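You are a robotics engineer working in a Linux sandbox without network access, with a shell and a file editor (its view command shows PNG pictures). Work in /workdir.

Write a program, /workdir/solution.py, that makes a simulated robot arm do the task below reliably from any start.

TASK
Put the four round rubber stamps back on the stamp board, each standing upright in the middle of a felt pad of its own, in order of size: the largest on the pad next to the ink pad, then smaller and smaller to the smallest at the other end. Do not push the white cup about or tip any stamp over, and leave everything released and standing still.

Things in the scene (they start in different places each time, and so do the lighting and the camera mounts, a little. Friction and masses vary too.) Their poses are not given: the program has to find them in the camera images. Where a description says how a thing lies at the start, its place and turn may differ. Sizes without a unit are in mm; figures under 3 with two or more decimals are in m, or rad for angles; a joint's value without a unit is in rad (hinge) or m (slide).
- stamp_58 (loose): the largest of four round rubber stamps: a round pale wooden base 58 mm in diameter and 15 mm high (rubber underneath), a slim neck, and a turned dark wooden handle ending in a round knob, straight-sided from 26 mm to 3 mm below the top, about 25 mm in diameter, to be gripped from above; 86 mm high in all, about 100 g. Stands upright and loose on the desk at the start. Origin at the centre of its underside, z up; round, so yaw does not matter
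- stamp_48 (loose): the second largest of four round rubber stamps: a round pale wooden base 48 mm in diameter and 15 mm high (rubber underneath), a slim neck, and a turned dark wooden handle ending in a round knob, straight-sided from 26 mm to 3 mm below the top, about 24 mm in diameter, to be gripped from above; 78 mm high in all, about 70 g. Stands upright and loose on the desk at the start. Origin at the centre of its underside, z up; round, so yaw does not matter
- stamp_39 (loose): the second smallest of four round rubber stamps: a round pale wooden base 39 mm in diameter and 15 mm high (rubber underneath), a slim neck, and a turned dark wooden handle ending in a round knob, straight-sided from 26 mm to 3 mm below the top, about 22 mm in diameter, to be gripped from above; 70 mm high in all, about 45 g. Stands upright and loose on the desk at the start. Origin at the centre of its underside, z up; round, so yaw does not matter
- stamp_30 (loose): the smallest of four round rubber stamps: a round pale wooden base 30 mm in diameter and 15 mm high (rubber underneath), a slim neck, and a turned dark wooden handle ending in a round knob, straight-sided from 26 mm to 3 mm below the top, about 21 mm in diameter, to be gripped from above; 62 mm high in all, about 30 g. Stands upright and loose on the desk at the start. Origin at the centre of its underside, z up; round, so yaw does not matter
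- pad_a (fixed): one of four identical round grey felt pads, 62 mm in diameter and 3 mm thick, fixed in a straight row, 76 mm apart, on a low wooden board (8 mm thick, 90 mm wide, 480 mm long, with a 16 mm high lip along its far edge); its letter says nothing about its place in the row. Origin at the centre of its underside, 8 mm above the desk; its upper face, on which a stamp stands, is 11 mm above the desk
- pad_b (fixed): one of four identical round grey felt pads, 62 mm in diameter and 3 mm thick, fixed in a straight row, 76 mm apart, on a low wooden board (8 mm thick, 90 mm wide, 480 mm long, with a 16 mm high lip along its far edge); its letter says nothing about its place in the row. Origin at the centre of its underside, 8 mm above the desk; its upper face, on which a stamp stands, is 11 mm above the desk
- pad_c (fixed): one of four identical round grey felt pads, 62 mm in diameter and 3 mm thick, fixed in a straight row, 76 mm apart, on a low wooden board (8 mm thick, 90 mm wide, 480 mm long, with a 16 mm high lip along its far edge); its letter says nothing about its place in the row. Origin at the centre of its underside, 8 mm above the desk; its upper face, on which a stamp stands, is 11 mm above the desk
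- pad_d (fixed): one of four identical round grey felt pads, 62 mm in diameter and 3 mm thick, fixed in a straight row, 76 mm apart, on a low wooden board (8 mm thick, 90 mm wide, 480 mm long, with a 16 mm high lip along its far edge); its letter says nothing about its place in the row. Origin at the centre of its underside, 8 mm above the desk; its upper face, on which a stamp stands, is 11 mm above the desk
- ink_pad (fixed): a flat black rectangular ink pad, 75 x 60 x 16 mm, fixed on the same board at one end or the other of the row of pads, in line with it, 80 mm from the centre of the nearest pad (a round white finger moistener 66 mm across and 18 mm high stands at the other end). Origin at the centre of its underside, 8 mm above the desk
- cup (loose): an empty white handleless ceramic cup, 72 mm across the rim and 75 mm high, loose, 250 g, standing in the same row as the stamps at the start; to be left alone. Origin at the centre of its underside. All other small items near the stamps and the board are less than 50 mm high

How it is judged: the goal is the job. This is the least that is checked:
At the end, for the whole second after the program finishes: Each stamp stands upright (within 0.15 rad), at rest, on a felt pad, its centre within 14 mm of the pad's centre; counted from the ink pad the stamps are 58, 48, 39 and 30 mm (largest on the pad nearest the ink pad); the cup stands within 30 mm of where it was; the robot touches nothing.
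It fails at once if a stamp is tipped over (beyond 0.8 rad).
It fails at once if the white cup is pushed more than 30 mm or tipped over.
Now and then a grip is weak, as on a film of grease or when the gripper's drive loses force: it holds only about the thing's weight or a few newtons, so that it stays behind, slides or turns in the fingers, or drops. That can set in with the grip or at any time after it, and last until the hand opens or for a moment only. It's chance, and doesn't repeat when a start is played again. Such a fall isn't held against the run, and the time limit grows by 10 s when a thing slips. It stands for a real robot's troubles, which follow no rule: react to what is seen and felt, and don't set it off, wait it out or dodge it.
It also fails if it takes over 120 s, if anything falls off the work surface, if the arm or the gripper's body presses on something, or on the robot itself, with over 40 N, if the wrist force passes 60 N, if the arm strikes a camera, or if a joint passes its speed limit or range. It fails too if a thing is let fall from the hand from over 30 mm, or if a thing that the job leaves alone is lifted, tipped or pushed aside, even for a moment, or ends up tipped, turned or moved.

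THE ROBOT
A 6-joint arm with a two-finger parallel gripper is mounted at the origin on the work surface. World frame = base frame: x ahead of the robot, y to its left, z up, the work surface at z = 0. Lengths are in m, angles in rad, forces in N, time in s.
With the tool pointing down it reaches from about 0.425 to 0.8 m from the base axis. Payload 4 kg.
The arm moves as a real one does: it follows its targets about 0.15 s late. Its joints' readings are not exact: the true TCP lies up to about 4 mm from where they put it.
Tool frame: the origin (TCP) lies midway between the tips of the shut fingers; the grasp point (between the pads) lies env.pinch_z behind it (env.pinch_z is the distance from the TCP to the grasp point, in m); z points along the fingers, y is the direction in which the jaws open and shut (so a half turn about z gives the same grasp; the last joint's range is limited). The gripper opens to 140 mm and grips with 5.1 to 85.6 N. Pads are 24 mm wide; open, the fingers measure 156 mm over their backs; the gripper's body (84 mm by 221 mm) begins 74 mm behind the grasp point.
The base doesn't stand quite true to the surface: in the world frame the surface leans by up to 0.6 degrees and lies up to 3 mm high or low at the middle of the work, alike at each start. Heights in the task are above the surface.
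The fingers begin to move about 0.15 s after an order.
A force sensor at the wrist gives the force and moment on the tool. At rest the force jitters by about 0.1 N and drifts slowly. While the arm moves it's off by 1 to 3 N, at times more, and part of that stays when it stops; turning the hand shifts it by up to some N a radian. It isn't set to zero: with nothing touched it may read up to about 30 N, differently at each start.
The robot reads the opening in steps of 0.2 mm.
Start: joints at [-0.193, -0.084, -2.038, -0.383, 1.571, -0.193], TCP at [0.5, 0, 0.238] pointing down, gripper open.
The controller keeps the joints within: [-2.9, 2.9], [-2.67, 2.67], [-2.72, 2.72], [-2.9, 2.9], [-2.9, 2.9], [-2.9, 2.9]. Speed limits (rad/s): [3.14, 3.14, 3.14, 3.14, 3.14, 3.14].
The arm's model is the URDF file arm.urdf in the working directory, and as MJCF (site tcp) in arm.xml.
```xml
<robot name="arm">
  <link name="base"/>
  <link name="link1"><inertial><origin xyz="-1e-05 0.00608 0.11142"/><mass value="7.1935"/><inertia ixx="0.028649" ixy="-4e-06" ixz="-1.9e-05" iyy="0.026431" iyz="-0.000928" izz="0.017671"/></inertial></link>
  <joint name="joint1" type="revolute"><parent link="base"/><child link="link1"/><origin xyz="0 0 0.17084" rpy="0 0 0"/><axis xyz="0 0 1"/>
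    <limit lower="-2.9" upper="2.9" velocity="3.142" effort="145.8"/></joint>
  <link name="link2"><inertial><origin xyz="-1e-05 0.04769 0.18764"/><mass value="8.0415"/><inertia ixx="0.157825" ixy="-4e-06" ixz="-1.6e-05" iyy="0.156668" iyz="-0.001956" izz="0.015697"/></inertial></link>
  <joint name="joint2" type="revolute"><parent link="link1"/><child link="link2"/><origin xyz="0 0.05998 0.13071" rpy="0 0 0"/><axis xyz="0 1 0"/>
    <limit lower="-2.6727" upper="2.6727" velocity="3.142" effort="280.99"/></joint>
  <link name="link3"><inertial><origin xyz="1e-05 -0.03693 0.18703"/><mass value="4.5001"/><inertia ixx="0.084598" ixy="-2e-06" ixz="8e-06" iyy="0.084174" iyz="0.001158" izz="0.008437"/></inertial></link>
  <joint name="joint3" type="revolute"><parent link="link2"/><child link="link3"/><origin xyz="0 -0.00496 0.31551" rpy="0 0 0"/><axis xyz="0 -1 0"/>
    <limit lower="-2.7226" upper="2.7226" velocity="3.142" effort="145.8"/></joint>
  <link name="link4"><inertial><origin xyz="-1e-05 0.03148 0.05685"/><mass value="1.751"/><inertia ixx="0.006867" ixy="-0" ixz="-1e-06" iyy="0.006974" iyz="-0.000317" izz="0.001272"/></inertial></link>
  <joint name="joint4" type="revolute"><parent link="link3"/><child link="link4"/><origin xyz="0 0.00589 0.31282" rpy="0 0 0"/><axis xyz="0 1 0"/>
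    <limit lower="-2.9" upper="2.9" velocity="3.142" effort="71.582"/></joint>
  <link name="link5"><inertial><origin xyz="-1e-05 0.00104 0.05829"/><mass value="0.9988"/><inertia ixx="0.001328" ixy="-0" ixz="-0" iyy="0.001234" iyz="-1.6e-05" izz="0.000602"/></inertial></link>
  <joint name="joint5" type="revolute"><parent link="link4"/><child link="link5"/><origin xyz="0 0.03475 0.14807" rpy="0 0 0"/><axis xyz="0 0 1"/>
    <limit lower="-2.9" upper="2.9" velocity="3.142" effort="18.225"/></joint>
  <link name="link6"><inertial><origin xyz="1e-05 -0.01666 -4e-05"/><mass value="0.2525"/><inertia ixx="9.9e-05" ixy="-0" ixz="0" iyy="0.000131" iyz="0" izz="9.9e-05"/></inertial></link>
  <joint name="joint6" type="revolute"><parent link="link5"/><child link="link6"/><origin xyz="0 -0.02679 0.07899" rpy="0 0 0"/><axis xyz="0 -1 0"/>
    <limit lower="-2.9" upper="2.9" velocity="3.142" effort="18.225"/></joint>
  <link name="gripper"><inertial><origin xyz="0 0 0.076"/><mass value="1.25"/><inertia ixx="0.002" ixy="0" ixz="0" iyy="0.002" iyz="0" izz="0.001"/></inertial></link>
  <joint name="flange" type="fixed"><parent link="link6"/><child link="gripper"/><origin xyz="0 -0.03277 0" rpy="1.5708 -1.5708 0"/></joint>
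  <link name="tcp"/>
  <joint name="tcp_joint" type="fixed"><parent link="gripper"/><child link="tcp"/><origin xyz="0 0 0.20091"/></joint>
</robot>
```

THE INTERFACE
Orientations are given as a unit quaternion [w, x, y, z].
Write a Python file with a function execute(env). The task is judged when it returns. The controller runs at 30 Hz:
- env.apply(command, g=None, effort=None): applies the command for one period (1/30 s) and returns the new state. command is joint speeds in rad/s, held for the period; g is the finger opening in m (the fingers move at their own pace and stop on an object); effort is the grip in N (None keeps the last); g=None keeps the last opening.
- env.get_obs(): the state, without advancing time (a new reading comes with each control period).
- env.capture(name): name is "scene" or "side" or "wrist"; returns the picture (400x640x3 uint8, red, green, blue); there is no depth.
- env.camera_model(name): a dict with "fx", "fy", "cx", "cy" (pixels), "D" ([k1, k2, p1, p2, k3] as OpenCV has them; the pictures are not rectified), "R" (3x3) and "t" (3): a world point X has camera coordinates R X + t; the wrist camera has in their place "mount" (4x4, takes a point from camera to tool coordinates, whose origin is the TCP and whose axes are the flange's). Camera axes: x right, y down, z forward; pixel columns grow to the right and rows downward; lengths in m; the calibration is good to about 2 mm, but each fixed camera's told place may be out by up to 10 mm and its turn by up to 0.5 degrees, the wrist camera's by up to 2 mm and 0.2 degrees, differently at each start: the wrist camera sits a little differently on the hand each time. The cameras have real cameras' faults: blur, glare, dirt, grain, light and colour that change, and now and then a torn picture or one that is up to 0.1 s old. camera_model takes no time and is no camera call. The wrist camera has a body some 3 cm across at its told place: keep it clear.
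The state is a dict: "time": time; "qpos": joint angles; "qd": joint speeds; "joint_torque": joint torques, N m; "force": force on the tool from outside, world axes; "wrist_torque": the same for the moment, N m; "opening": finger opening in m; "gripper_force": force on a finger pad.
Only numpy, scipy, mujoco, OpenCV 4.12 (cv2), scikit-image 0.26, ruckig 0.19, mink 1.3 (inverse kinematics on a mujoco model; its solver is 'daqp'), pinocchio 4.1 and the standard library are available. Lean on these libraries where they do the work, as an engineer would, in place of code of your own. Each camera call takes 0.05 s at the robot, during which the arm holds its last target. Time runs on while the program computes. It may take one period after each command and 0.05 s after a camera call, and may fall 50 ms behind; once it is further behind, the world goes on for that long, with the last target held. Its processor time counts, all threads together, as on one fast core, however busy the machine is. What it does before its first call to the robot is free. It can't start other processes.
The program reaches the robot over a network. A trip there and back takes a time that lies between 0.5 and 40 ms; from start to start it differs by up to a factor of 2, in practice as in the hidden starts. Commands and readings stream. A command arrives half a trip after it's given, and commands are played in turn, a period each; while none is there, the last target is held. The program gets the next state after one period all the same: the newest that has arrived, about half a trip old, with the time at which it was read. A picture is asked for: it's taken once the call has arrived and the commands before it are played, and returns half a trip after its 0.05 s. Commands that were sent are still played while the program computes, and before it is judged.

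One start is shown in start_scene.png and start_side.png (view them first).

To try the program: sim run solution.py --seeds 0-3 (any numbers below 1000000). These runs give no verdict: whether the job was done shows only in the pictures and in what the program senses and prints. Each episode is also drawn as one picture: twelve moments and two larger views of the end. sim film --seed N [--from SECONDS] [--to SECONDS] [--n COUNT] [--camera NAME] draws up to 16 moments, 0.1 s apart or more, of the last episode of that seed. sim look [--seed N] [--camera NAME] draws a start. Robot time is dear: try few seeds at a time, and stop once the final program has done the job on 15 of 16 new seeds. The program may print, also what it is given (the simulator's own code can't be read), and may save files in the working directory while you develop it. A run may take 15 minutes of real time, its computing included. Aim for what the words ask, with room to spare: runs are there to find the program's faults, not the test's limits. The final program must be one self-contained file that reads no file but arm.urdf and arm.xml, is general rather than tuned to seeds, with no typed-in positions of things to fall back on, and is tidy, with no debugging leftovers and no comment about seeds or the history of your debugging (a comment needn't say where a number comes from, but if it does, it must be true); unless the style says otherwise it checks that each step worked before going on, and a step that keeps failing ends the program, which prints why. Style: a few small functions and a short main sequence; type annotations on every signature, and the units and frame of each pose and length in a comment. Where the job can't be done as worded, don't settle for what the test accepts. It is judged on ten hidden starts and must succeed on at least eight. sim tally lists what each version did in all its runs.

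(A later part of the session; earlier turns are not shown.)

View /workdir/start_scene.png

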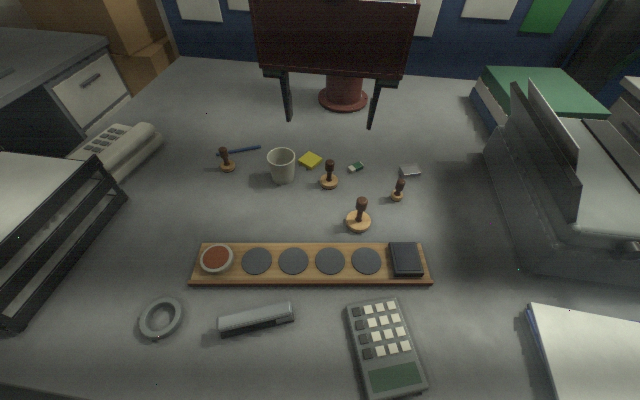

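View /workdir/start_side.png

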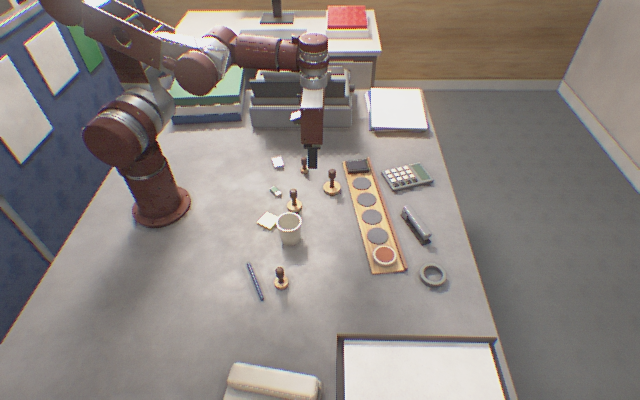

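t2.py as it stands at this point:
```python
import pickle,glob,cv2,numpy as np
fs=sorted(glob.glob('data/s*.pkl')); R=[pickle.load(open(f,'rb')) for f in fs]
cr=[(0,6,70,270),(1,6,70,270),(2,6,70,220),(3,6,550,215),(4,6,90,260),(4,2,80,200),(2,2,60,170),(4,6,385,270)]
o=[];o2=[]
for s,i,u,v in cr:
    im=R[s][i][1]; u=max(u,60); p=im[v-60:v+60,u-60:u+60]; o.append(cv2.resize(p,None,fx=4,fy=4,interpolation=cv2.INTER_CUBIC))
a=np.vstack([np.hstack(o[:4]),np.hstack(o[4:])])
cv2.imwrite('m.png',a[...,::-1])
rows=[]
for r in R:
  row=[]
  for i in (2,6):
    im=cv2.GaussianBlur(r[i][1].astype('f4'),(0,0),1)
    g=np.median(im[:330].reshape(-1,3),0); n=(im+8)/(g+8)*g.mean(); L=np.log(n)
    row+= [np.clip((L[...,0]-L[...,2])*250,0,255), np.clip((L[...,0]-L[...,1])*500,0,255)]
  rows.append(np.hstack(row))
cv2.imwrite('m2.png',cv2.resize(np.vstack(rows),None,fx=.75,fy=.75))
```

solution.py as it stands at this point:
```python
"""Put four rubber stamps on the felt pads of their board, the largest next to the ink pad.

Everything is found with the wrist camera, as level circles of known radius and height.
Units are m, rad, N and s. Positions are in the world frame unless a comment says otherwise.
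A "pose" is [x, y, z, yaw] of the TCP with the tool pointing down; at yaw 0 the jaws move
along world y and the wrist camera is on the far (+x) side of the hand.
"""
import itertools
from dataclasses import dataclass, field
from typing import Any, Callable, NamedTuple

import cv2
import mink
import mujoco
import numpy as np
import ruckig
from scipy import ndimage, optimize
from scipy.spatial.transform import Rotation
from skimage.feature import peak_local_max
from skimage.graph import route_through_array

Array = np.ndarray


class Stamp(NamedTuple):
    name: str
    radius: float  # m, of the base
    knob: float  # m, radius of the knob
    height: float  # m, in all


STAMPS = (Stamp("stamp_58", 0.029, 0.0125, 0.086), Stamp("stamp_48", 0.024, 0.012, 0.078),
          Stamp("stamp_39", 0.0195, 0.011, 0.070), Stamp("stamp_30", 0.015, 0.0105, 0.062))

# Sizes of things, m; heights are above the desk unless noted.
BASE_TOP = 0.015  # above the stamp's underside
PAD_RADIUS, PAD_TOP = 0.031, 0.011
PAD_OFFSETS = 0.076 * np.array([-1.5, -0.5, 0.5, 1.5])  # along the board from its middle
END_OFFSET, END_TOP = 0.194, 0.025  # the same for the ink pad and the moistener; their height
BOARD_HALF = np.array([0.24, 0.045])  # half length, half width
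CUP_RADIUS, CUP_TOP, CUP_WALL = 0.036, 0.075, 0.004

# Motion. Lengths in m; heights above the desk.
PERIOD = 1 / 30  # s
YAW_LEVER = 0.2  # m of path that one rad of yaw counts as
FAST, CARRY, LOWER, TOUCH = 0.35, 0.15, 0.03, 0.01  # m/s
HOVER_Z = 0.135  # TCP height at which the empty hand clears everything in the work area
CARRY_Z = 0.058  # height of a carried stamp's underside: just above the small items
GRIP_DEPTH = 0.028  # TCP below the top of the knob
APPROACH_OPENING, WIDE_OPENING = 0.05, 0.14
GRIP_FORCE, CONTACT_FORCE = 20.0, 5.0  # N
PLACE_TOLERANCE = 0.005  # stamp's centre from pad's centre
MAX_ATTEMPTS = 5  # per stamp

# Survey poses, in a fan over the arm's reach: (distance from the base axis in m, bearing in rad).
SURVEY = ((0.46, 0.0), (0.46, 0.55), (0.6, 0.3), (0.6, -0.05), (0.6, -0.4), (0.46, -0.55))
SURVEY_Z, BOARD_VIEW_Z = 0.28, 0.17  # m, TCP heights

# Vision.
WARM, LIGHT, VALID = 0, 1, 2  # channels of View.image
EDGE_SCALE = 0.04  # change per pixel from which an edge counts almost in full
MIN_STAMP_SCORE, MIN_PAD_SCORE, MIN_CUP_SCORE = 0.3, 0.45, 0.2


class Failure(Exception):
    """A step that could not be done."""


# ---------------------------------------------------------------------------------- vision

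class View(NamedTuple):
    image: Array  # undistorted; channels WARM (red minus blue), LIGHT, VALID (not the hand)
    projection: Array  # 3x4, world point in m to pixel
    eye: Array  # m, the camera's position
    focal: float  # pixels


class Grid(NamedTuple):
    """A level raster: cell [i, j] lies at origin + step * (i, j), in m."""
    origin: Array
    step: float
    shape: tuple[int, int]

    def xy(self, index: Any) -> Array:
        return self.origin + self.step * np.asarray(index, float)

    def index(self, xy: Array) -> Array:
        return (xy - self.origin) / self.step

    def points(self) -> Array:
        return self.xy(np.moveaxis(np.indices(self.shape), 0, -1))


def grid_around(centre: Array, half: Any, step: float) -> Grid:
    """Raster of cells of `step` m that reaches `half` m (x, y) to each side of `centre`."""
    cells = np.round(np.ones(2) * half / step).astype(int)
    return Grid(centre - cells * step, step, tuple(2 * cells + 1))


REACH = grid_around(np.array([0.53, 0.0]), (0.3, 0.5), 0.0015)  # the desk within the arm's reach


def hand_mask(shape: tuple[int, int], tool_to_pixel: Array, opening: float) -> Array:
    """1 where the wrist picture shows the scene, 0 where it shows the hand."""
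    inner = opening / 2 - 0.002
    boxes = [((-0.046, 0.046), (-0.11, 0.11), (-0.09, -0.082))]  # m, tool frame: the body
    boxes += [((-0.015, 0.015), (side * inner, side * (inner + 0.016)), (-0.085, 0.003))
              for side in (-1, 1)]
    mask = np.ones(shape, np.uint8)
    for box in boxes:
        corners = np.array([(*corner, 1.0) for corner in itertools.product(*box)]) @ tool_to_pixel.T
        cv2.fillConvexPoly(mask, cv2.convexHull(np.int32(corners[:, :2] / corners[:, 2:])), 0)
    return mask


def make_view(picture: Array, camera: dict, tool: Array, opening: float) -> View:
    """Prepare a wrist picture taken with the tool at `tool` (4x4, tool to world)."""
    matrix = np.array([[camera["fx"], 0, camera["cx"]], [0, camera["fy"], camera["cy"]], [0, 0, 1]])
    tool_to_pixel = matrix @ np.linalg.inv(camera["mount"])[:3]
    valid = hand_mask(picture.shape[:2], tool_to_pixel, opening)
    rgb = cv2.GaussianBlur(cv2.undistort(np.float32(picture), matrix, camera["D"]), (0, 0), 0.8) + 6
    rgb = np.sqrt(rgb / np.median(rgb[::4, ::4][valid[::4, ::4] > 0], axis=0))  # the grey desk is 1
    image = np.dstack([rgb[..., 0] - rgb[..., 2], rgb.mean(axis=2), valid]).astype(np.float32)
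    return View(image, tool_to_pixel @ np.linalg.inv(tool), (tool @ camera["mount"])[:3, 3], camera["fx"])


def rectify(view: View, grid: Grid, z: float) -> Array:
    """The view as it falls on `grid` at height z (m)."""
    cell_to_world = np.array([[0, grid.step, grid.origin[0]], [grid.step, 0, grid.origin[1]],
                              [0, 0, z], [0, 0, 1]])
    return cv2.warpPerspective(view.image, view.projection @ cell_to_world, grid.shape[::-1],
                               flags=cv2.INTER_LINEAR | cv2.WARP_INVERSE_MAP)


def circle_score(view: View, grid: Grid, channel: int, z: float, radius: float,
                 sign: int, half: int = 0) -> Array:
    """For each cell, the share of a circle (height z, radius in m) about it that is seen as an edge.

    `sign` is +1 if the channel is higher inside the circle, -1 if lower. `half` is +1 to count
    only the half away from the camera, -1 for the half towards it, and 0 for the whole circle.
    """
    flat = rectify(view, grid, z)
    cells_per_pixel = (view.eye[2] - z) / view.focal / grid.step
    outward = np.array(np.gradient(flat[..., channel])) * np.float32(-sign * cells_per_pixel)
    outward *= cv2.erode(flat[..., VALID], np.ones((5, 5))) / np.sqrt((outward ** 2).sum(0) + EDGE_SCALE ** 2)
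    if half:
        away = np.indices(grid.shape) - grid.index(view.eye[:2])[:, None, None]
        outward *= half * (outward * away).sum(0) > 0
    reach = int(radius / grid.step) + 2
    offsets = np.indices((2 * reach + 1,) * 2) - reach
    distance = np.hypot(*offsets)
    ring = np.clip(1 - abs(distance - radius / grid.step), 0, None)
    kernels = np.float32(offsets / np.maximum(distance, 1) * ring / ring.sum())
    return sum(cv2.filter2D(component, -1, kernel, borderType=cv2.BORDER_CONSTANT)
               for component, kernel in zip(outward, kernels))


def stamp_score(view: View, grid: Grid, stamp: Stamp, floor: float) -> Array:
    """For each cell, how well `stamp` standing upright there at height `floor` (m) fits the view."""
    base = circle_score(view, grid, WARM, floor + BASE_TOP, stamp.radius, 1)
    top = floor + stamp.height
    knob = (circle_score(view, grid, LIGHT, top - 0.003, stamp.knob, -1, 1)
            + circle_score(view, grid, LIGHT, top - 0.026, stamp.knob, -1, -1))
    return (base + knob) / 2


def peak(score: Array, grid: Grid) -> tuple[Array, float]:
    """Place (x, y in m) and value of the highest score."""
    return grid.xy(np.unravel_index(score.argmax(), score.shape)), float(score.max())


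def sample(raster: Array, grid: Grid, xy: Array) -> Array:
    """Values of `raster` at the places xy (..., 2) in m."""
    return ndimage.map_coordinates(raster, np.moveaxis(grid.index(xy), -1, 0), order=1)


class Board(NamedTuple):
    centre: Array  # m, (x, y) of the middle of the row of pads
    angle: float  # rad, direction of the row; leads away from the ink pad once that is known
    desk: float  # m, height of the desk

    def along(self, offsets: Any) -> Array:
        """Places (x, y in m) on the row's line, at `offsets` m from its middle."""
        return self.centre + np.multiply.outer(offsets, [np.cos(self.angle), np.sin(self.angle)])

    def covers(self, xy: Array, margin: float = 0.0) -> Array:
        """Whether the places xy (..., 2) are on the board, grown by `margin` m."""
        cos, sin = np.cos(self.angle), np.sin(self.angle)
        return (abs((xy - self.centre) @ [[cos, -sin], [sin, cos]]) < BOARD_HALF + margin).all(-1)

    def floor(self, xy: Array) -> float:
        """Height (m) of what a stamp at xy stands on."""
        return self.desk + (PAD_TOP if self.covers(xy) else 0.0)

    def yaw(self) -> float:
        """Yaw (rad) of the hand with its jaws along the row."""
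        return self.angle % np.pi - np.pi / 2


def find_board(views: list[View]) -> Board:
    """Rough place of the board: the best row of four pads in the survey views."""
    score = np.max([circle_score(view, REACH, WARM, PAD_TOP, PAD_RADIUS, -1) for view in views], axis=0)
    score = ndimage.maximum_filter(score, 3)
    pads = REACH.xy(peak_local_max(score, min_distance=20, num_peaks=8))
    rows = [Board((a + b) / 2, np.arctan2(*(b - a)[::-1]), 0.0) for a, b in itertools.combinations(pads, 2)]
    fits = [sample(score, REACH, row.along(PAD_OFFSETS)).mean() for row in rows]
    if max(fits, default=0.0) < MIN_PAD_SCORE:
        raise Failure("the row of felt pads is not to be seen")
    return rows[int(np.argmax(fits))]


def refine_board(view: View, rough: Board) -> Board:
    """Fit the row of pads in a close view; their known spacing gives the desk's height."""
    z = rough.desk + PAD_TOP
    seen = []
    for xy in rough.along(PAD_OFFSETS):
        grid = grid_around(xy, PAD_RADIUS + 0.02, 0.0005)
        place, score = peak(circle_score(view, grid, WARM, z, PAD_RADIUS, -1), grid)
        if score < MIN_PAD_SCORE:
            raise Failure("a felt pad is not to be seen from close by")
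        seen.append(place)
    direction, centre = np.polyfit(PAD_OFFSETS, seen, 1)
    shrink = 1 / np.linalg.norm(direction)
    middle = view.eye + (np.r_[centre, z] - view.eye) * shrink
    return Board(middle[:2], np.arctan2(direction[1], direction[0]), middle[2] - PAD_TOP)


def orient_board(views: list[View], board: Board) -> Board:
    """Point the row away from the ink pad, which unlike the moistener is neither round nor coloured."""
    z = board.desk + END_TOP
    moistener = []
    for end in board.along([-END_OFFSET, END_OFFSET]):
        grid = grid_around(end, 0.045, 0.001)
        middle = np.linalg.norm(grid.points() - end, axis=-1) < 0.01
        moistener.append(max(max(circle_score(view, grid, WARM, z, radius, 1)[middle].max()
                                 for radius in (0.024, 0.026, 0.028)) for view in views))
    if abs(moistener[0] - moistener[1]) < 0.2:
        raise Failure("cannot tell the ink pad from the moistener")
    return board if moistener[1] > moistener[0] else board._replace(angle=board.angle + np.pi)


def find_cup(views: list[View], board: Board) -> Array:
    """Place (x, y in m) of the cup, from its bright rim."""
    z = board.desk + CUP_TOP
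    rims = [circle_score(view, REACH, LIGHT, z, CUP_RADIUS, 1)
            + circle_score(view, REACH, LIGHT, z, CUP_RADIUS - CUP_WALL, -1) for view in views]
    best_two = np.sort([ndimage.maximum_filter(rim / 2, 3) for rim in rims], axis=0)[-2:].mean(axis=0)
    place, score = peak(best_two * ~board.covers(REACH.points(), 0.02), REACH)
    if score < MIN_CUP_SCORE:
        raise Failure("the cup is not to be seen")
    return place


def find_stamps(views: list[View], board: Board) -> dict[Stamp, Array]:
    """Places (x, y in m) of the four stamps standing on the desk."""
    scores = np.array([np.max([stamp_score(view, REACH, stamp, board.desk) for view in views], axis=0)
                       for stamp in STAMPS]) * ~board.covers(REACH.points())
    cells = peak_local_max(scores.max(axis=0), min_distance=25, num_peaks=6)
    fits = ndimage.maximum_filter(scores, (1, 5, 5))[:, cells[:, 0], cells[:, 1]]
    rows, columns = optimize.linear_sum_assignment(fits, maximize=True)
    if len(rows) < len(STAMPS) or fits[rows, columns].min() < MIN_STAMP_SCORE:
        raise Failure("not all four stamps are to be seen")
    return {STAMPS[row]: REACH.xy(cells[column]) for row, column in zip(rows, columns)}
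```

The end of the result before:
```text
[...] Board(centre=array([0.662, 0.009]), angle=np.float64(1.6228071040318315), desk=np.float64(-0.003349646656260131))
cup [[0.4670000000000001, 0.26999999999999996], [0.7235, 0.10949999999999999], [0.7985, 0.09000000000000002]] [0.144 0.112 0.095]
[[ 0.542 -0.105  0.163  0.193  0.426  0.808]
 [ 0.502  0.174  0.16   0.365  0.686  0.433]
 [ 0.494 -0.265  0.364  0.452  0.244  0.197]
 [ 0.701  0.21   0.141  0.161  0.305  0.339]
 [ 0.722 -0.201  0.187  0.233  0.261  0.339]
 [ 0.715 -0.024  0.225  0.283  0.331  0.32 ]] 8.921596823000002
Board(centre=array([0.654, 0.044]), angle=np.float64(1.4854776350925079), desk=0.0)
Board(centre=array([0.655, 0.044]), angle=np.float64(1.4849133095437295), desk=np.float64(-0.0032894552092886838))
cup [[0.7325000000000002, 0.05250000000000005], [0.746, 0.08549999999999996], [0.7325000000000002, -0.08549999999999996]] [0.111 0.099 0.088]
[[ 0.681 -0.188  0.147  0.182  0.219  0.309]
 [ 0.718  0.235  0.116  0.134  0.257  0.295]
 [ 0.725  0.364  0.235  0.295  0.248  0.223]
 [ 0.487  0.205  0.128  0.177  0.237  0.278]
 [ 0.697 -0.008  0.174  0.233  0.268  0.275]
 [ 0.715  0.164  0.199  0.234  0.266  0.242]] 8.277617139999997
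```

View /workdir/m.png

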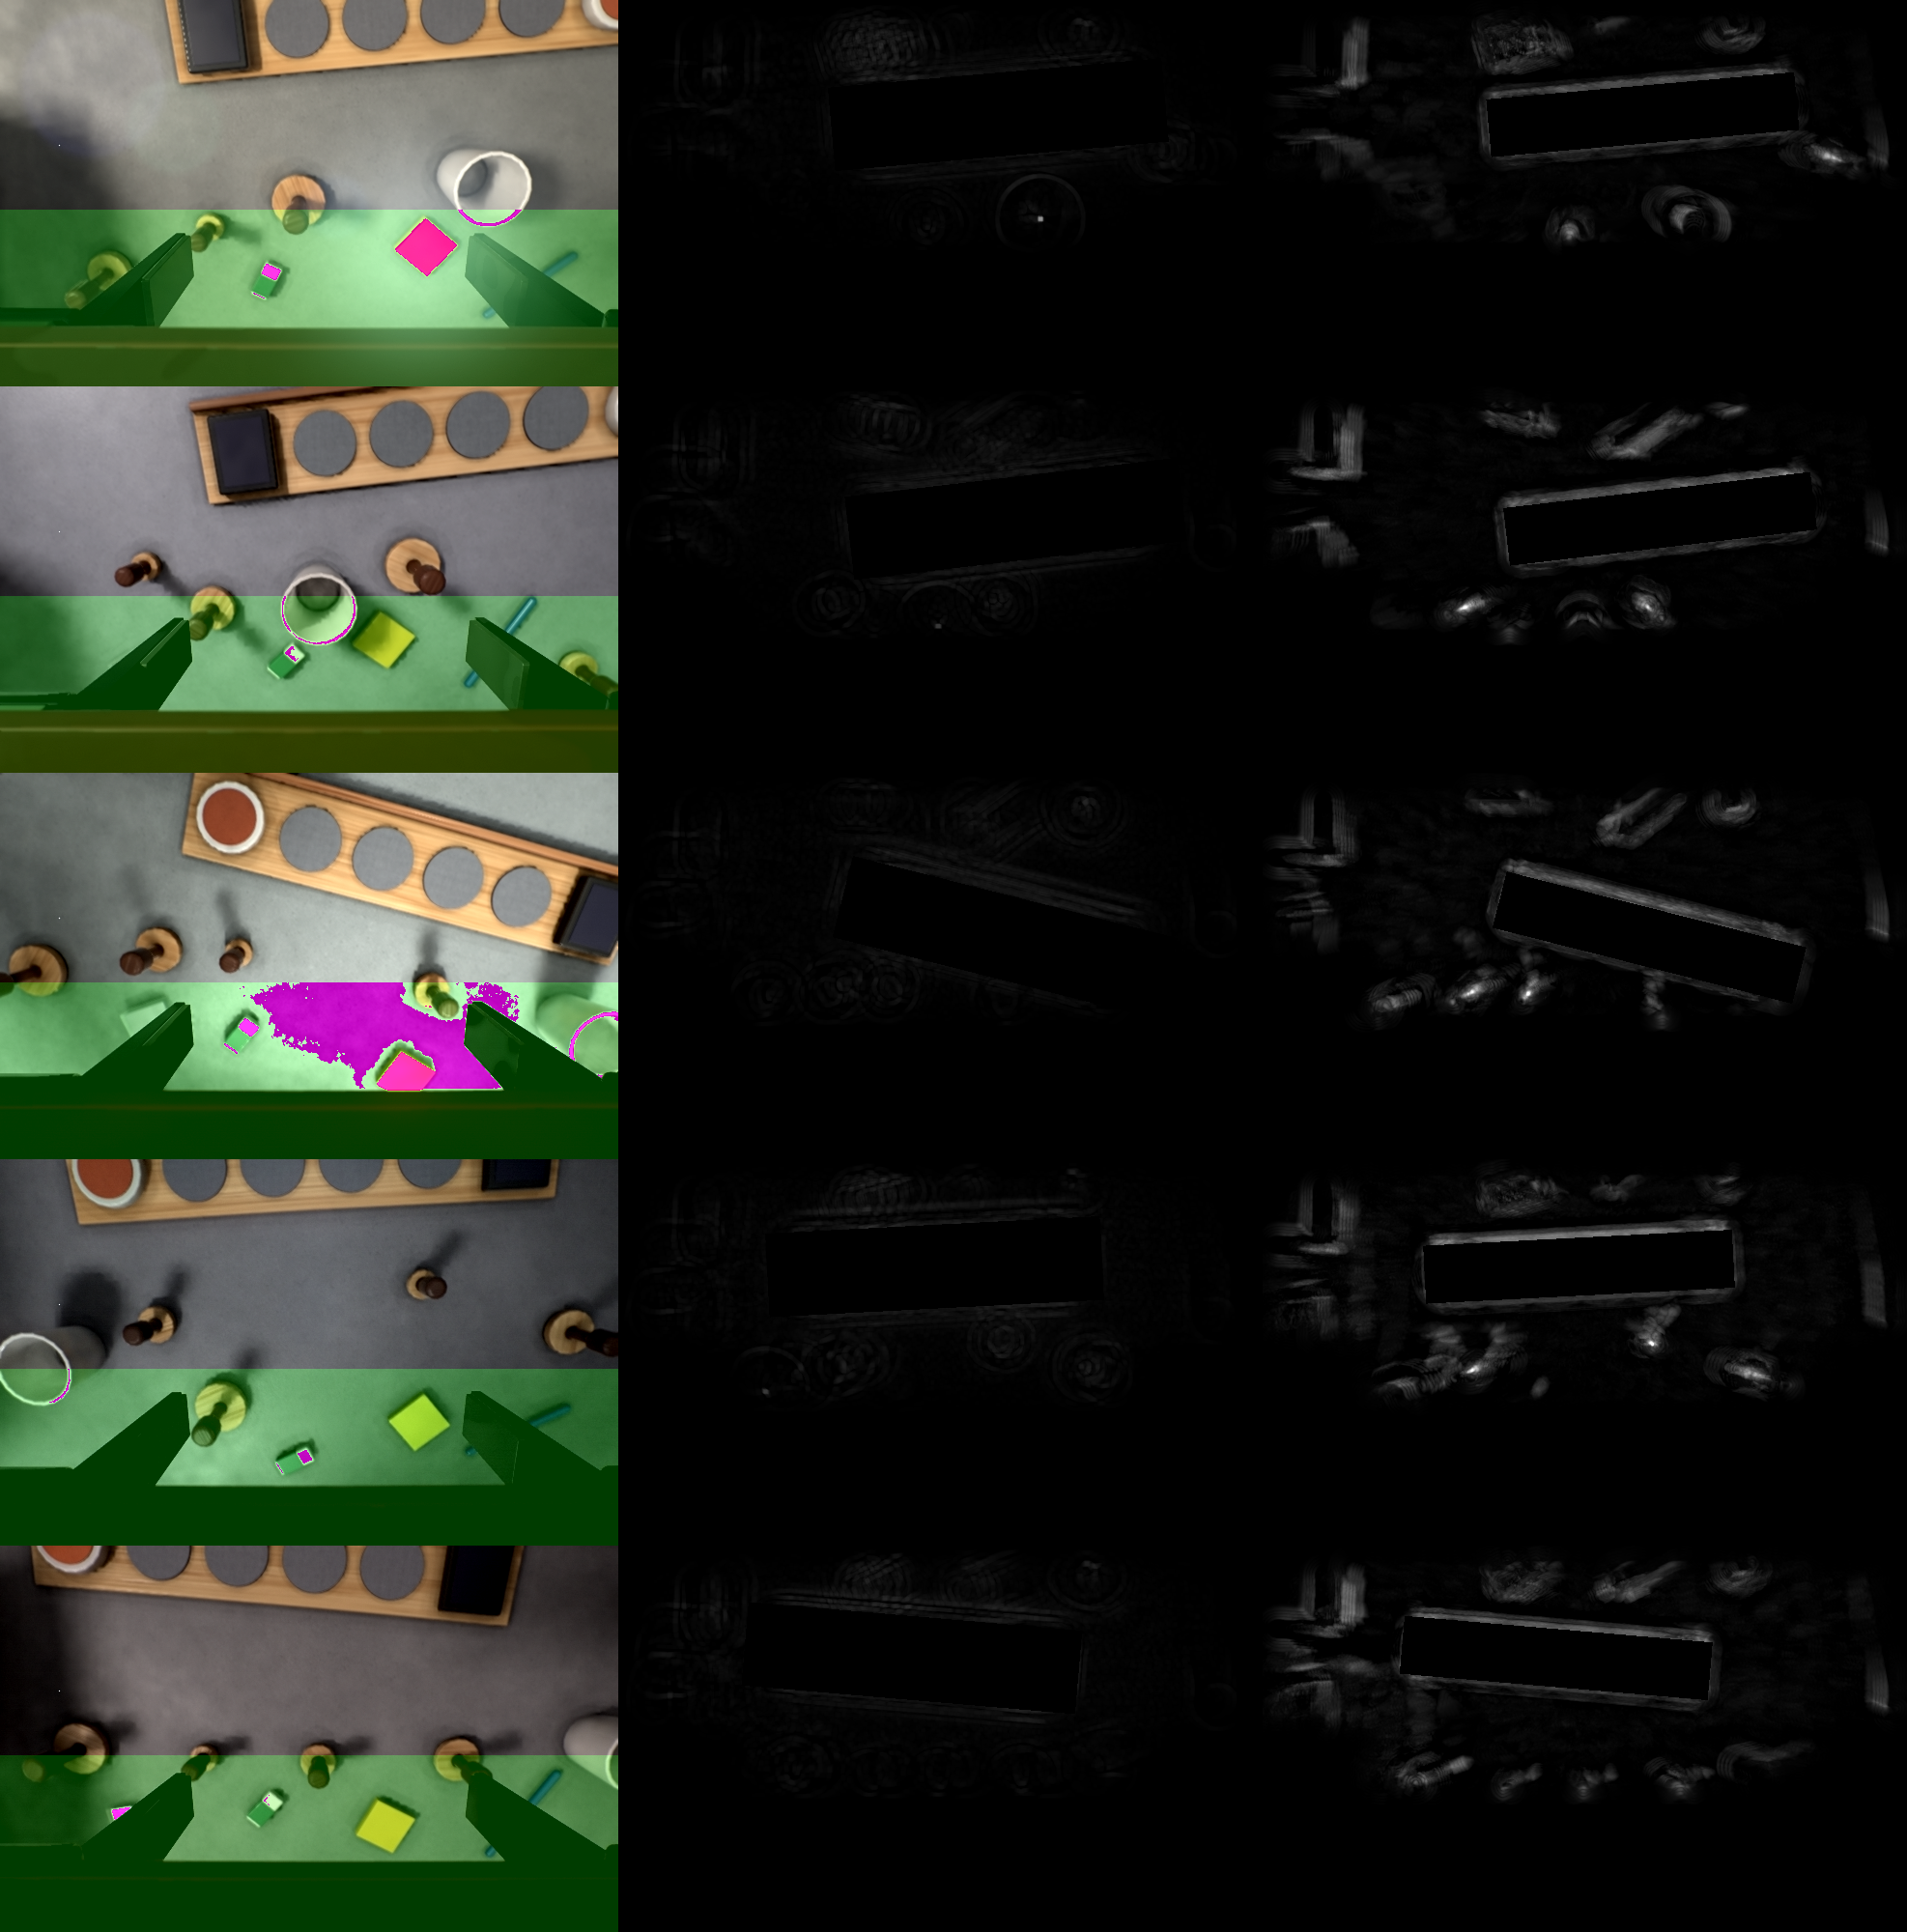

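```bash
cd /workdir; python - <<'E'
s=open('solution.py').read()
s=s.replace("boxes = [((-0.046, 0.046), (-0.11, 0.11), (-0.09, -0.082))]  # m, tool frame: the body",
 "boxes = [((-0.05, 0.014), (-0.11, 0.11), (-0.09, -0.084))]  # m, tool frame: the body's underside")
s=s.replace("(0.3, 0.5), 0.0015)","(0.27, 0.48), 0.002)")
s=s.replace("""    outward *= cv2.erode(flat[..., VALID], np.ones((5, 5))) / np.sqrt((outward ** 2).sum(0) + EDGE_SCALE ** 2)
""","""    strength = np.sqrt((outward ** 2).sum(0) + EDGE_SCALE ** 2)
    outward *= cv2.erode(flat[..., VALID], np.ones((5, 5))) / strength
""")
s=s.replace("    return (base + knob) / 2\n","    return np.sqrt(np.maximum(base, 0) * np.maximum(knob, 0))\n")
s=s.replace("min_distance=20, num_peaks=8","min_distance=15, num_peaks=8")
i=s.index("def find_stamps")
s=s[:i]+'''def locate(view: View, stamp: Stamp, near: Array, within: float, floor: float,
           step: float) -> tuple[Array, float]:
    """Best place (x, y in m) and score of `stamp` up to `within` m from `near`, in cells of `step` m."""
    grid = grid_around(near, within + stamp.radius + 3 * step, step)
    allowed = np.linalg.norm(grid.points() - near, axis=-1) <= within
    return peak(stamp_score(view, grid, stamp, floor) * allowed, grid)


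def find_stamps(views: list[View], board: Board) -> dict[Stamp, Array]:
    """Places (x, y in m) of the four stamps standing on the desk."""
    bases = np.array([np.max([circle_score(view, REACH, WARM, board.desk + BASE_TOP, stamp.radius, 1)
                              for stamp in STAMPS], axis=0) for view in views])
    bases *= ~board.covers(REACH.points(), 0.01)
    cells = peak_local_max(bases.max(axis=0), min_distance=15, num_peaks=8)
    fits = np.zeros((len(STAMPS), len(cells)))
    for column, cell in enumerate(cells):
        clearest = [views[i] for i in np.argsort(bases[:, cell[0], cell[1]])[-2:]]
        fits[:, column] = [max(locate(view, stamp, REACH.xy(cell), 0.01, board.desk, 0.001)[1]
                               for view in clearest) for stamp in STAMPS]
    rows, columns = optimize.linear_sum_assignment(fits, maximize=True)
    if len(rows) < len(STAMPS) or fits[rows, columns].min() < MIN_STAMP_SCORE:
        raise Failure("not all four stamps are to be seen")
    return {STAMPS[row]: REACH.xy(cells[column]) for row, column in zip(rows, columns)}


# ---------------------------------------------------------------------------------- the robot

Watch = Callable[[dict], bool]  # told each state during a move; True stops the move


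def tool_matrix(pose: Array) -> Array:
    """4x4 transform from tool to world for a pose."""
    matrix = np.eye(4)
    matrix[:3, :3] = Rotation.from_euler("xz", [np.pi, pose[3]]).as_matrix()
    matrix[:3, 3] = pose[:3]
    return matrix


class Robot:
    """The arm, the gripper and the wrist camera, commanded in poses."""

    def __init__(self, env: Any) -> None:
        self.env = env
        self.model = mink.Configuration(mujoco.MjModel.from_xml_path("arm.xml"))
        self.task = mink.FrameTask("tcp", "site", position_cost=1.0, orientation_cost=1.0)
        self.wait(2.0)  # the arm sags at the start and takes this long to regain its target
        self.joints = self.state["qpos"].copy()  # rad, the controller's target
        self.pose = self.measured_pose()  # the same as a pose

    def measured_tool(self) -> Array:
        """4x4 transform from tool to world, from the joint readings."""
        self.model.update(self.state["qpos"])
        return self.model.get_transform_frame_to_world("tcp", "site").as_matrix()

    def measured_pose(self) -> Array:
        tool = self.measured_tool()
        return np.r_[tool[:3, 3], np.arctan2(tool[1, 0], tool[0, 0])]

    def wait(self, seconds: float) -> Array:
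        """Hold still; returns the mean wrist force (N, world axes) over that time."""
        forces = []
        for _ in range(round(seconds / PERIOD)):
            self.state = self.env.apply(np.zeros(6))
            forces.append(self.state["force"])
        return np.mean(forces, axis=0)

    def step(self, pose: Array) -> None:
        """Move the target to the nearby `pose` within one period."""
        self.model.update(self.joints)
        self.task.set_target(mink.SE3.from_matrix(tool_matrix(pose)))
        for _ in range(2):
            self.model.integrate_inplace(mink.solve_ik(self.model, [self.task], 1.0, "daqp", 1e-6), 1.0)
        speeds = (self.model.q - self.joints) / PERIOD
        speeds /= max(1.0, abs(speeds).max() / 2.0)  # at most 2 rad/s
        self.joints = self.joints + speeds * PERIOD
        self.pose = np.array(pose)
        self.state = self.env.apply(speeds)

    def follow(self, path: Any, speed: float, watch: Watch | None = None) -> bool:
        """Move through the poses of `path` at up to `speed` m/s; False if `watch` stopped the move."""
        path = np.vstack([self.pose, path])
        lengths = np.linalg.norm(np.diff(path, axis=0) * [1, 1, 1, YAW_LEVER], axis=1)
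        marks = np.r_[0, np.cumsum(lengths)]  # m along the path
        planner, now, out = ruckig.Ruckig(1, PERIOD), ruckig.InputParameter(1), ruckig.OutputParameter(1)
        now.target_position, now.max_velocity = [marks[-1]], [speed]
        now.max_acceleration, now.max_jerk = [max(3 * speed, 0.4)], [8.0]
        result, stopped = ruckig.Result.Working, False
        while result == ruckig.Result.Working:
            result = planner.update(now, out)
            out.pass_to_input(now)
            self.step(np.array([np.interp(out.new_position[0], marks, axis) for axis in path.T]))
            if watch and not stopped and watch(self.state):
                stopped = True
                now.control_interface, now.max_acceleration = ruckig.ControlInterface.Velocity, [1.0]
        return not stopped

    def move_z(self, z: float, speed: float, watch: Watch | None = None) -> bool:
        """Move straight up or down to TCP height z (m); False if `watch` stopped the move."""
        return self.follow(np.r_[self.pose[:2], z, self.pose[3]], speed, watch)

    def fingers(self, opening: float, wait: bool = True) -> None:
        """Order an opening (m) and, if `wait`, wait until the fingers have come to rest."""
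        self.state = self.env.apply(np.zeros(6), g=opening, effort=GRIP_FORCE)
        if wait:
            self.wait(0.3)
            for _ in range(30):
                before = self.state["opening"]
                self.wait(0.1)
                if abs(self.state["opening"] - before) < 0.0003:
                    break

    def look(self) -> View:
        """Wrist view from rest; the median of three pictures is proof against a torn one."""
        self.wait(0.4)
        pictures = [self.env.capture("wrist") for _ in range(3)]
        self.wait(PERIOD)
        median = np.maximum(np.minimum(*pictures[:2]), np.minimum(np.maximum(*pictures[:2]), pictures[2]))
        return make_view(median, self.env.camera_model("wrist"), self.measured_tool(), self.state["opening"])

    def look_from(self, pose: Array) -> View:
        self.follow(pose, FAST)
        return self.look()


# ---------------------------------------------------------------------------------- planning

@dataclass
class Scene:
    board: Board
    cup: Array  # m, (x, y)
    stamps: dict[Stamp, Array]  # m, (x, y) where each was last known to be

    def pad(self, stamp: Stamp) -> Array:
        """Centre (x, y in m) of the pad that `stamp` belongs on."""
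        return self.board.along(PAD_OFFSETS[STAMPS.index(stamp)])

    def clearance(self, xy: Array, stamp: Stamp) -> Array:
        """Distance (m) from the places xy (..., 2) to the cup or the nearest stamp but `stamp`."""
        discs = [(self.cup, CUP_RADIUS)]
        discs += [(place, other.radius) for other, place in self.stamps.items() if other != stamp]
        return np.min([np.linalg.norm(xy - place, axis=-1) - radius for place, radius in discs], axis=0)


def grasp_yaw(scene: Scene, stamp: Stamp) -> float:
    """Yaw (rad) that keeps the fingers off the neighbours and the hand over the surveyed things.

    Tall furniture stands to the left and right of them, so the hand should not stick out there.
    """
    place = scene.stamps[stamp]
    known_y = np.vstack([scene.cup, *scene.stamps.values(), scene.board.along([-0.24, 0.24])])[:, 1]
    # m, in the hand's level frame (x towards the camera, y along the jaws' travel)
    fingers = np.array(list(itertools.product((-0.012, 0.012), (-0.038, 0.038))))
    outline = np.array([*itertools.product((-0.042, 0.042), (-0.11, 0.11)), (0.09, 0.0)])

    def cost(yaw: float) -> float:
        turn = Rotation.from_euler("z", yaw).as_matrix()[:2, :2].T
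        crowding = max(0.0, 0.04 - scene.clearance(place + fingers @ turn, stamp).min())
        hand_y = (place + outline @ turn)[:, 1]
        overhang = max(0.0, hand_y.max() - known_y.max(), known_y.min() - hand_y.min())
        return 2 * crowding + overhang + 0.002 * abs(yaw - scene.board.yaw())

    return min(np.radians(np.arange(-90, 91, 15)), key=cost)


def carry_route(scene: Scene, stamp: Stamp, start: Array, goal: Array) -> tuple[Array, float]:
    """A smooth route (n x 2, m) round the cup and the other stamps, and its least gap (m) to them."""
    grid = grid_around((start + goal) / 2, abs(goal - start) / 2 + 0.15, 0.005)
    points = grid.points()
    gap = scene.clearance(points, stamp) - stamp.radius
    cost = 1 + 30 * np.exp(-gap / 0.012) + 100 * (abs(np.linalg.norm(points, axis=-1) - 0.6) > 0.19)
    ends = [tuple(np.round(grid.index(end)).astype(int)) for end in (start, goal)]
    route = np.vstack([start, grid.xy(route_through_array(cost, *ends)[0])[1:-1], goal])
    route = np.pad(route, ((12, 12), (0, 0)), "reflect", reflect_type="odd")  # keeps the ends in place
    route = ndimage.gaussian_filter1d(route, 3, axis=0)[12:-12]
    return route, scene.clearance(route, stamp).min() - stamp.radius


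# ---------------------------------------------------------------------------------- the job

def survey(robot: Robot) -> Scene:
    """Look over the desk and find the board, the cup and the stamps."""
    views = [robot.look_from([reach * np.cos(bearing), reach * np.sin(bearing), SURVEY_Z, bearing])
             for reach, bearing in SURVEY]
    board = find_board(views)
    views.append(robot.look_from(np.r_[board.centre, BOARD_VIEW_Z, board.yaw()]))
    board = orient_board(views, refine_board(views[-1], board))
    return Scene(board, find_cup(views, board), find_stamps(views, board))


def sight(robot: Robot, scene: Scene, stamp: Stamp, yaw: float) -> None:
    """Hover over where `stamp` should be and update its place from a close view."""
    for within in (0.02, 0.1):
        near = scene.stamps[stamp]
        view = robot.look_from(np.r_[near, scene.board.desk + HOVER_Z, yaw])
        place, score = locate(view, stamp, near, within, scene.board.floor(near), 0.0005)
        if score > MIN_STAMP_SCORE:
            scene.stamps[stamp] = place
            return
    raise Failure(f"{stamp.name} is not to be seen standing upright")


def holds(state: dict, stamp: Stamp) -> bool:
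    return abs(state["opening"] - 2 * stamp.knob) < 0.004


def pick(robot: Robot, scene: Scene, stamp: Stamp) -> bool:
    """Close the fingers on the knob of `stamp`; False if that did not work."""
    place = scene.stamps[stamp]
    grip_z = scene.board.floor(place) + stamp.height - GRIP_DEPTH
    robot.follow(np.r_[place, grip_z + GRIP_DEPTH + 0.015, robot.pose[3]], CARRY)
    rest = robot.wait(0.2)
    if not robot.move_z(grip_z, 0.06, lambda state: state["force"][2] - rest[2] > 2 * CONTACT_FORCE):
        return False
    robot.wait(0.2)
    robot.fingers(0.0)
    return holds(robot.state, stamp)


def carry(robot: Robot, scene: Scene, stamp: Stamp) -> bool:
    """Lift the held stamp and bring it over its pad; False if it left the fingers."""
    route, gap = carry_route(scene, stamp, robot.pose[:2], scene.pad(stamp))
    lift = CARRY_Z if gap > 0.008 else PAD_TOP + STAMPS[0].height + 0.015
    z = scene.board.desk + lift + stamp.height - GRIP_DEPTH
    path = np.c_[route, np.full(len(route), z), np.linspace(robot.pose[3], scene.board.yaw(), len(route))]

    def lost(state: dict) -> bool:
        if holds(state, stamp):
            scene.stamps[stamp] = robot.measured_pose()[:2]
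        return not holds(state, stamp)

    return robot.move_z(z, CARRY, lost) and robot.follow(path, CARRY, lost)


def set_down(robot: Robot, scene: Scene, stamp: Stamp) -> None:
    """Lower the held stamp until it is felt to stand."""
    z = scene.board.floor(robot.pose[:2]) + stamp.height - GRIP_DEPTH
    rest = robot.wait(0.3)

    def touched(state: dict) -> bool:
        return state["force"][2] - rest[2] > CONTACT_FORCE or not holds(state, stamp)

    if robot.move_z(z + 0.008, LOWER, touched):
        robot.move_z(z - 0.008, TOUCH, touched)
    robot.move_z(max(robot.pose[2], robot.measured_pose()[2]), LOWER)
    scene.stamps[stamp] = robot.pose[:2]


def let_go(robot: Robot, scene: Scene) -> None:
    """Open the fingers and rise straight to the hovering height."""
    robot.fingers(APPROACH_OPENING)
    robot.move_z(scene.board.desk + HOVER_Z, CARRY)


def put_back(robot: Robot, scene: Scene, stamp: Stamp) -> None:
    """Bring `stamp` to its pad, trying again until it is seen to stand in the middle."""
    for _ in range(MAX_ATTEMPTS):
        sight(robot, scene, stamp, grasp_yaw(scene, stamp))
        if pick(robot, scene, stamp) and carry(robot, scene, stamp):
            set_down(robot, scene, stamp)
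        let_go(robot, scene)
        sight(robot, scene, stamp, robot.pose[3])
        error = np.linalg.norm(scene.stamps[stamp] - scene.pad(stamp))
        print(f"{stamp.name} stands {error * 1000:.1f} mm from the centre of its pad")
        if error < PLACE_TOLERANCE:
            return
    raise Failure(f"{stamp.name} is not on its pad after {MAX_ATTEMPTS} attempts")


def execute(env: Any) -> None:
    cv2.setNumThreads(1)
    robot = Robot(env)
    try:
        scene = survey(robot)
        robot.fingers(APPROACH_OPENING, wait=False)
        for stamp in STAMPS:
            put_back(robot, scene, stamp)
        print("done")
    except Failure as failure:
        print(f"giving up: {failure}")
'''
open('solution.py','w').write(s)
E
cat > hook.py <<'E'

# ---- development hooks
import pickle as _pk, time as _tm
np.set_printoptions(precision=4,suppress=True,linewidth=170)
_L={'views':[],'log':[],'ev':[]}; _E=[None]
def _wrap(name,show):
    f=globals()[name]
    def g(*a,**k):
        t=_E[0].t; r=f(*a,**k); _L['ev'].append((name,t,_E[0].t))
        m=show(a,r)
        if m: print(f'{_E[0].t:6.1f} {name}',m)
        return r
    globals()[name]=g
_mv=make_view
def make_view(*a):
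    _L['views'].append(a+(_E[0].t,)); return _mv(*a)
class _Env:
    def __init__(s,e): s.e=e; s.t=0; s.camera_model=e.camera_model; s.capture=e.capture; s.get_obs=e.get_obs; s.pinch_z=e.pinch_z
    def apply(s,*a,**k):
        o=s.e.apply(*a,**k); s.t=o['time']; s.o=o
        _L['log'].append(np.r_[o['time'],o['qpos'],o['force'],o['opening'],o['gripper_force'],o['wrist_torque']]); return o
_wrap('survey',lambda a,r:f'{r.board.centre} {r.board.angle:.2f} desk {r.board.desk:.4f} cup {r.cup} {np.array(list(r.stamps.values())).round(3).tolist()}')
_wrap('locate',lambda a,r:a[5]<.0009 and f'{a[1].name} d={(r[0]-a[2])*1e3} score {r[1]:.2f}')
_wrap('pick',lambda a,r:f"{r} yaw {a[0].pose[3]:.2f} open {a[0].state['opening']:.4f} F {a[0].state['gripper_force']:.1f}")
_wrap('carry',lambda a,r:(not r) and f"LOST at {a[0].pose}")
_wrap('carry_route',lambda a,r:r[1]<.015 and f"gap {r[1]:.3f}")
_wrap('set_down',lambda a,r:f"dz {(a[0].pose[2]-(a[1].board.desk+PAD_TOP+a[2].height-GRIP_DEPTH))*1e3:.1f} open {a[0].state['opening']:.4f}")
_ex=execute
def execute(env):
    _E[0]=_Env(env); n=_tm.time_ns()%10**13//10**5
    try: _ex(_E[0])
    finally:
        _L['last']=[env.capture('scene'),env.capture('side')]
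        print('log',n); _pk.dump(_L,open(f'data/r{n}.pkl','wb'))
E
cat > go.sh <<'E'
cat solution.py hook.py > dev.py; sim run dev.py --seeds $1
E
python - <<'E'
import pickle,glob,time
from solution import *
cv2.setNumThreads(1)
for f in sorted(glob.glob('data/s*.pkl')):
    r=pickle.load(open(f,'rb')); t0=time.process_time()
    V=[make_view(x[1],x[2],x[3],.14) for x in r[2:]]
    b=find_board(V); b=refine_board(V[1],b); b=orient_board(V,b)
    try: print(find_cup(V,b),list(find_stamps(V,b).values()))
    except Failure as e: print(e)
    print(time.process_time()-t0)
E
sh go.sh 0-1
```

```text
not all four stamps are to be seen
5.817337353
not all four stamps are to be seen
5.054981113999999
the cup is not to be seen
1.5232504930000008
[0.468 0.268] [array([0.412, 0.11 ]), array([ 0.496, -0.266]), array([0.504, 0.17 ]), array([ 0.542, -0.104])]
4.43479615
[ 0.464 -0.304] [array([0.46 , 0.262]), array([ 0.452, -0.15 ]), array([0.448, 0.   ]), array([0.454, 0.13 ])]
4.655403776
seed 0: ran (33.67 s, 3.55 s of it while the program computed)
  peaks (forces smoothed over 0.04 s; joint_speed as a share of its limit): {'wrist_N': 8.94, 'joint_speed': 0.53}
  printed:
      14.4 survey [ 0.6841 -0.1145] 1.34 desk -0.0024 cup [ 0.484 -0.086] [[0.472, -0.168], [0.458, 0.188], [0.424, 0.026], [0.562, 0.092]]
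      19.4 locate stamp_58 d=[  3.  -15.5] score 0.32
      21.9 pick True yaw 1.31 open 0.0256 F 19.3
      29.3 set_down dz 6.2 open 0.0256
      31.3 locate stamp_58 d=[4.5 6.5] score 0.10
      32.0 locate stamp_58 d=[ 12. -56.] score 0.17
    giving up: stamp_58 is not to be seen standing upright
    log 55597394
seed 1: ran (99.27 s, 4.09 s of it while the program computed)
  peaks (forces smoothed over 0.04 s; joint_speed as a share of its limit): {'wrist_N': 11.8, 'joint_speed': 0.55}
  printed:
      14.7 survey [0.6623 0.0087] 1.62 desk -0.0036 cup [0.468 0.27 ] [[0.41, 0.112], [0.492, -0.268], [0.504, 0.178], [0.544, -0.104]]
      20.1 locate stamp_58 d=[-3.   1.5] score 0.74
      22.6 pick True yaw 0.00 open 0.0241 F 20.0
      29.9 set_down dz 6.2 open 0.0241
      31.9 locate stamp_58 d=[-0.5 -3.5] score 0.50
    stamp_58 stands 3.5 mm from the centre of its pad
      34.2 locate stamp_48 d=[-1.  -0.5] score 0.70
      36.7 pick True yaw 1.57 open 0.0237 F 19.7
      45.4 set_down dz 6.3 open 0.0237
      47.5 locate stamp_48 d=[12.  5.] score 0.51
    stamp_48 stands 13.0 mm from the centre of its pad
      49.3 locate stamp_48 d=[-1.   0.5] score 0.47
      51.7 pick True yaw 1.31 open 0.0241 F 19.5
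      58.0 set_down dz 8.5 open 0.0239
      60.0 locate stamp_48 d=[5. 7.] score 0.54
    stamp_48 stands 8.6 mm from the centre of its pad
      61.9 locate stamp_48 d=[-1.   0.5] score 0.56
      64.2 pick True yaw 1.31 open 0.0241 F 19.5
      70.6 set_down dz 8.3 open 0.0241
      72.6 locate stamp_48 d=[6. 7.] score 0.53
    stamp_48 stands 9.2 mm from the centre of its pad
      74.5 locate stamp_48 d=[-1.   0.5] score 0.53
      76.8 pick True yaw 1.31 open 0.0241 F 19.4
      83.2 set_down dz 8.2 open 0.0241
      85.2 locate stamp_48 d=[6.  7.5] score 0.52
    stamp_48 stands 9.6 mm from the centre of its pad
      87.1 locate stamp_48 d=[-1.   0.5] score 0.55
      89.5 pick True yaw 1.31 open 0.0241 F 19.5
      95.8 set_down dz 8.3 open 0.0241
      97.8 locate stamp_48 d=[5.5 7.5] score 0.50
    stamp_48 stands 9.3 mm from the centre of its pad
    giving up: stamp_48 is not on its pad after 5 attempts
    log 55597388
seed 0 drawn, picture: /workdir/pics/film_8_0.png
seed 1 drawn, picture: /workdir/pics/film_8_1.png
2 run
```

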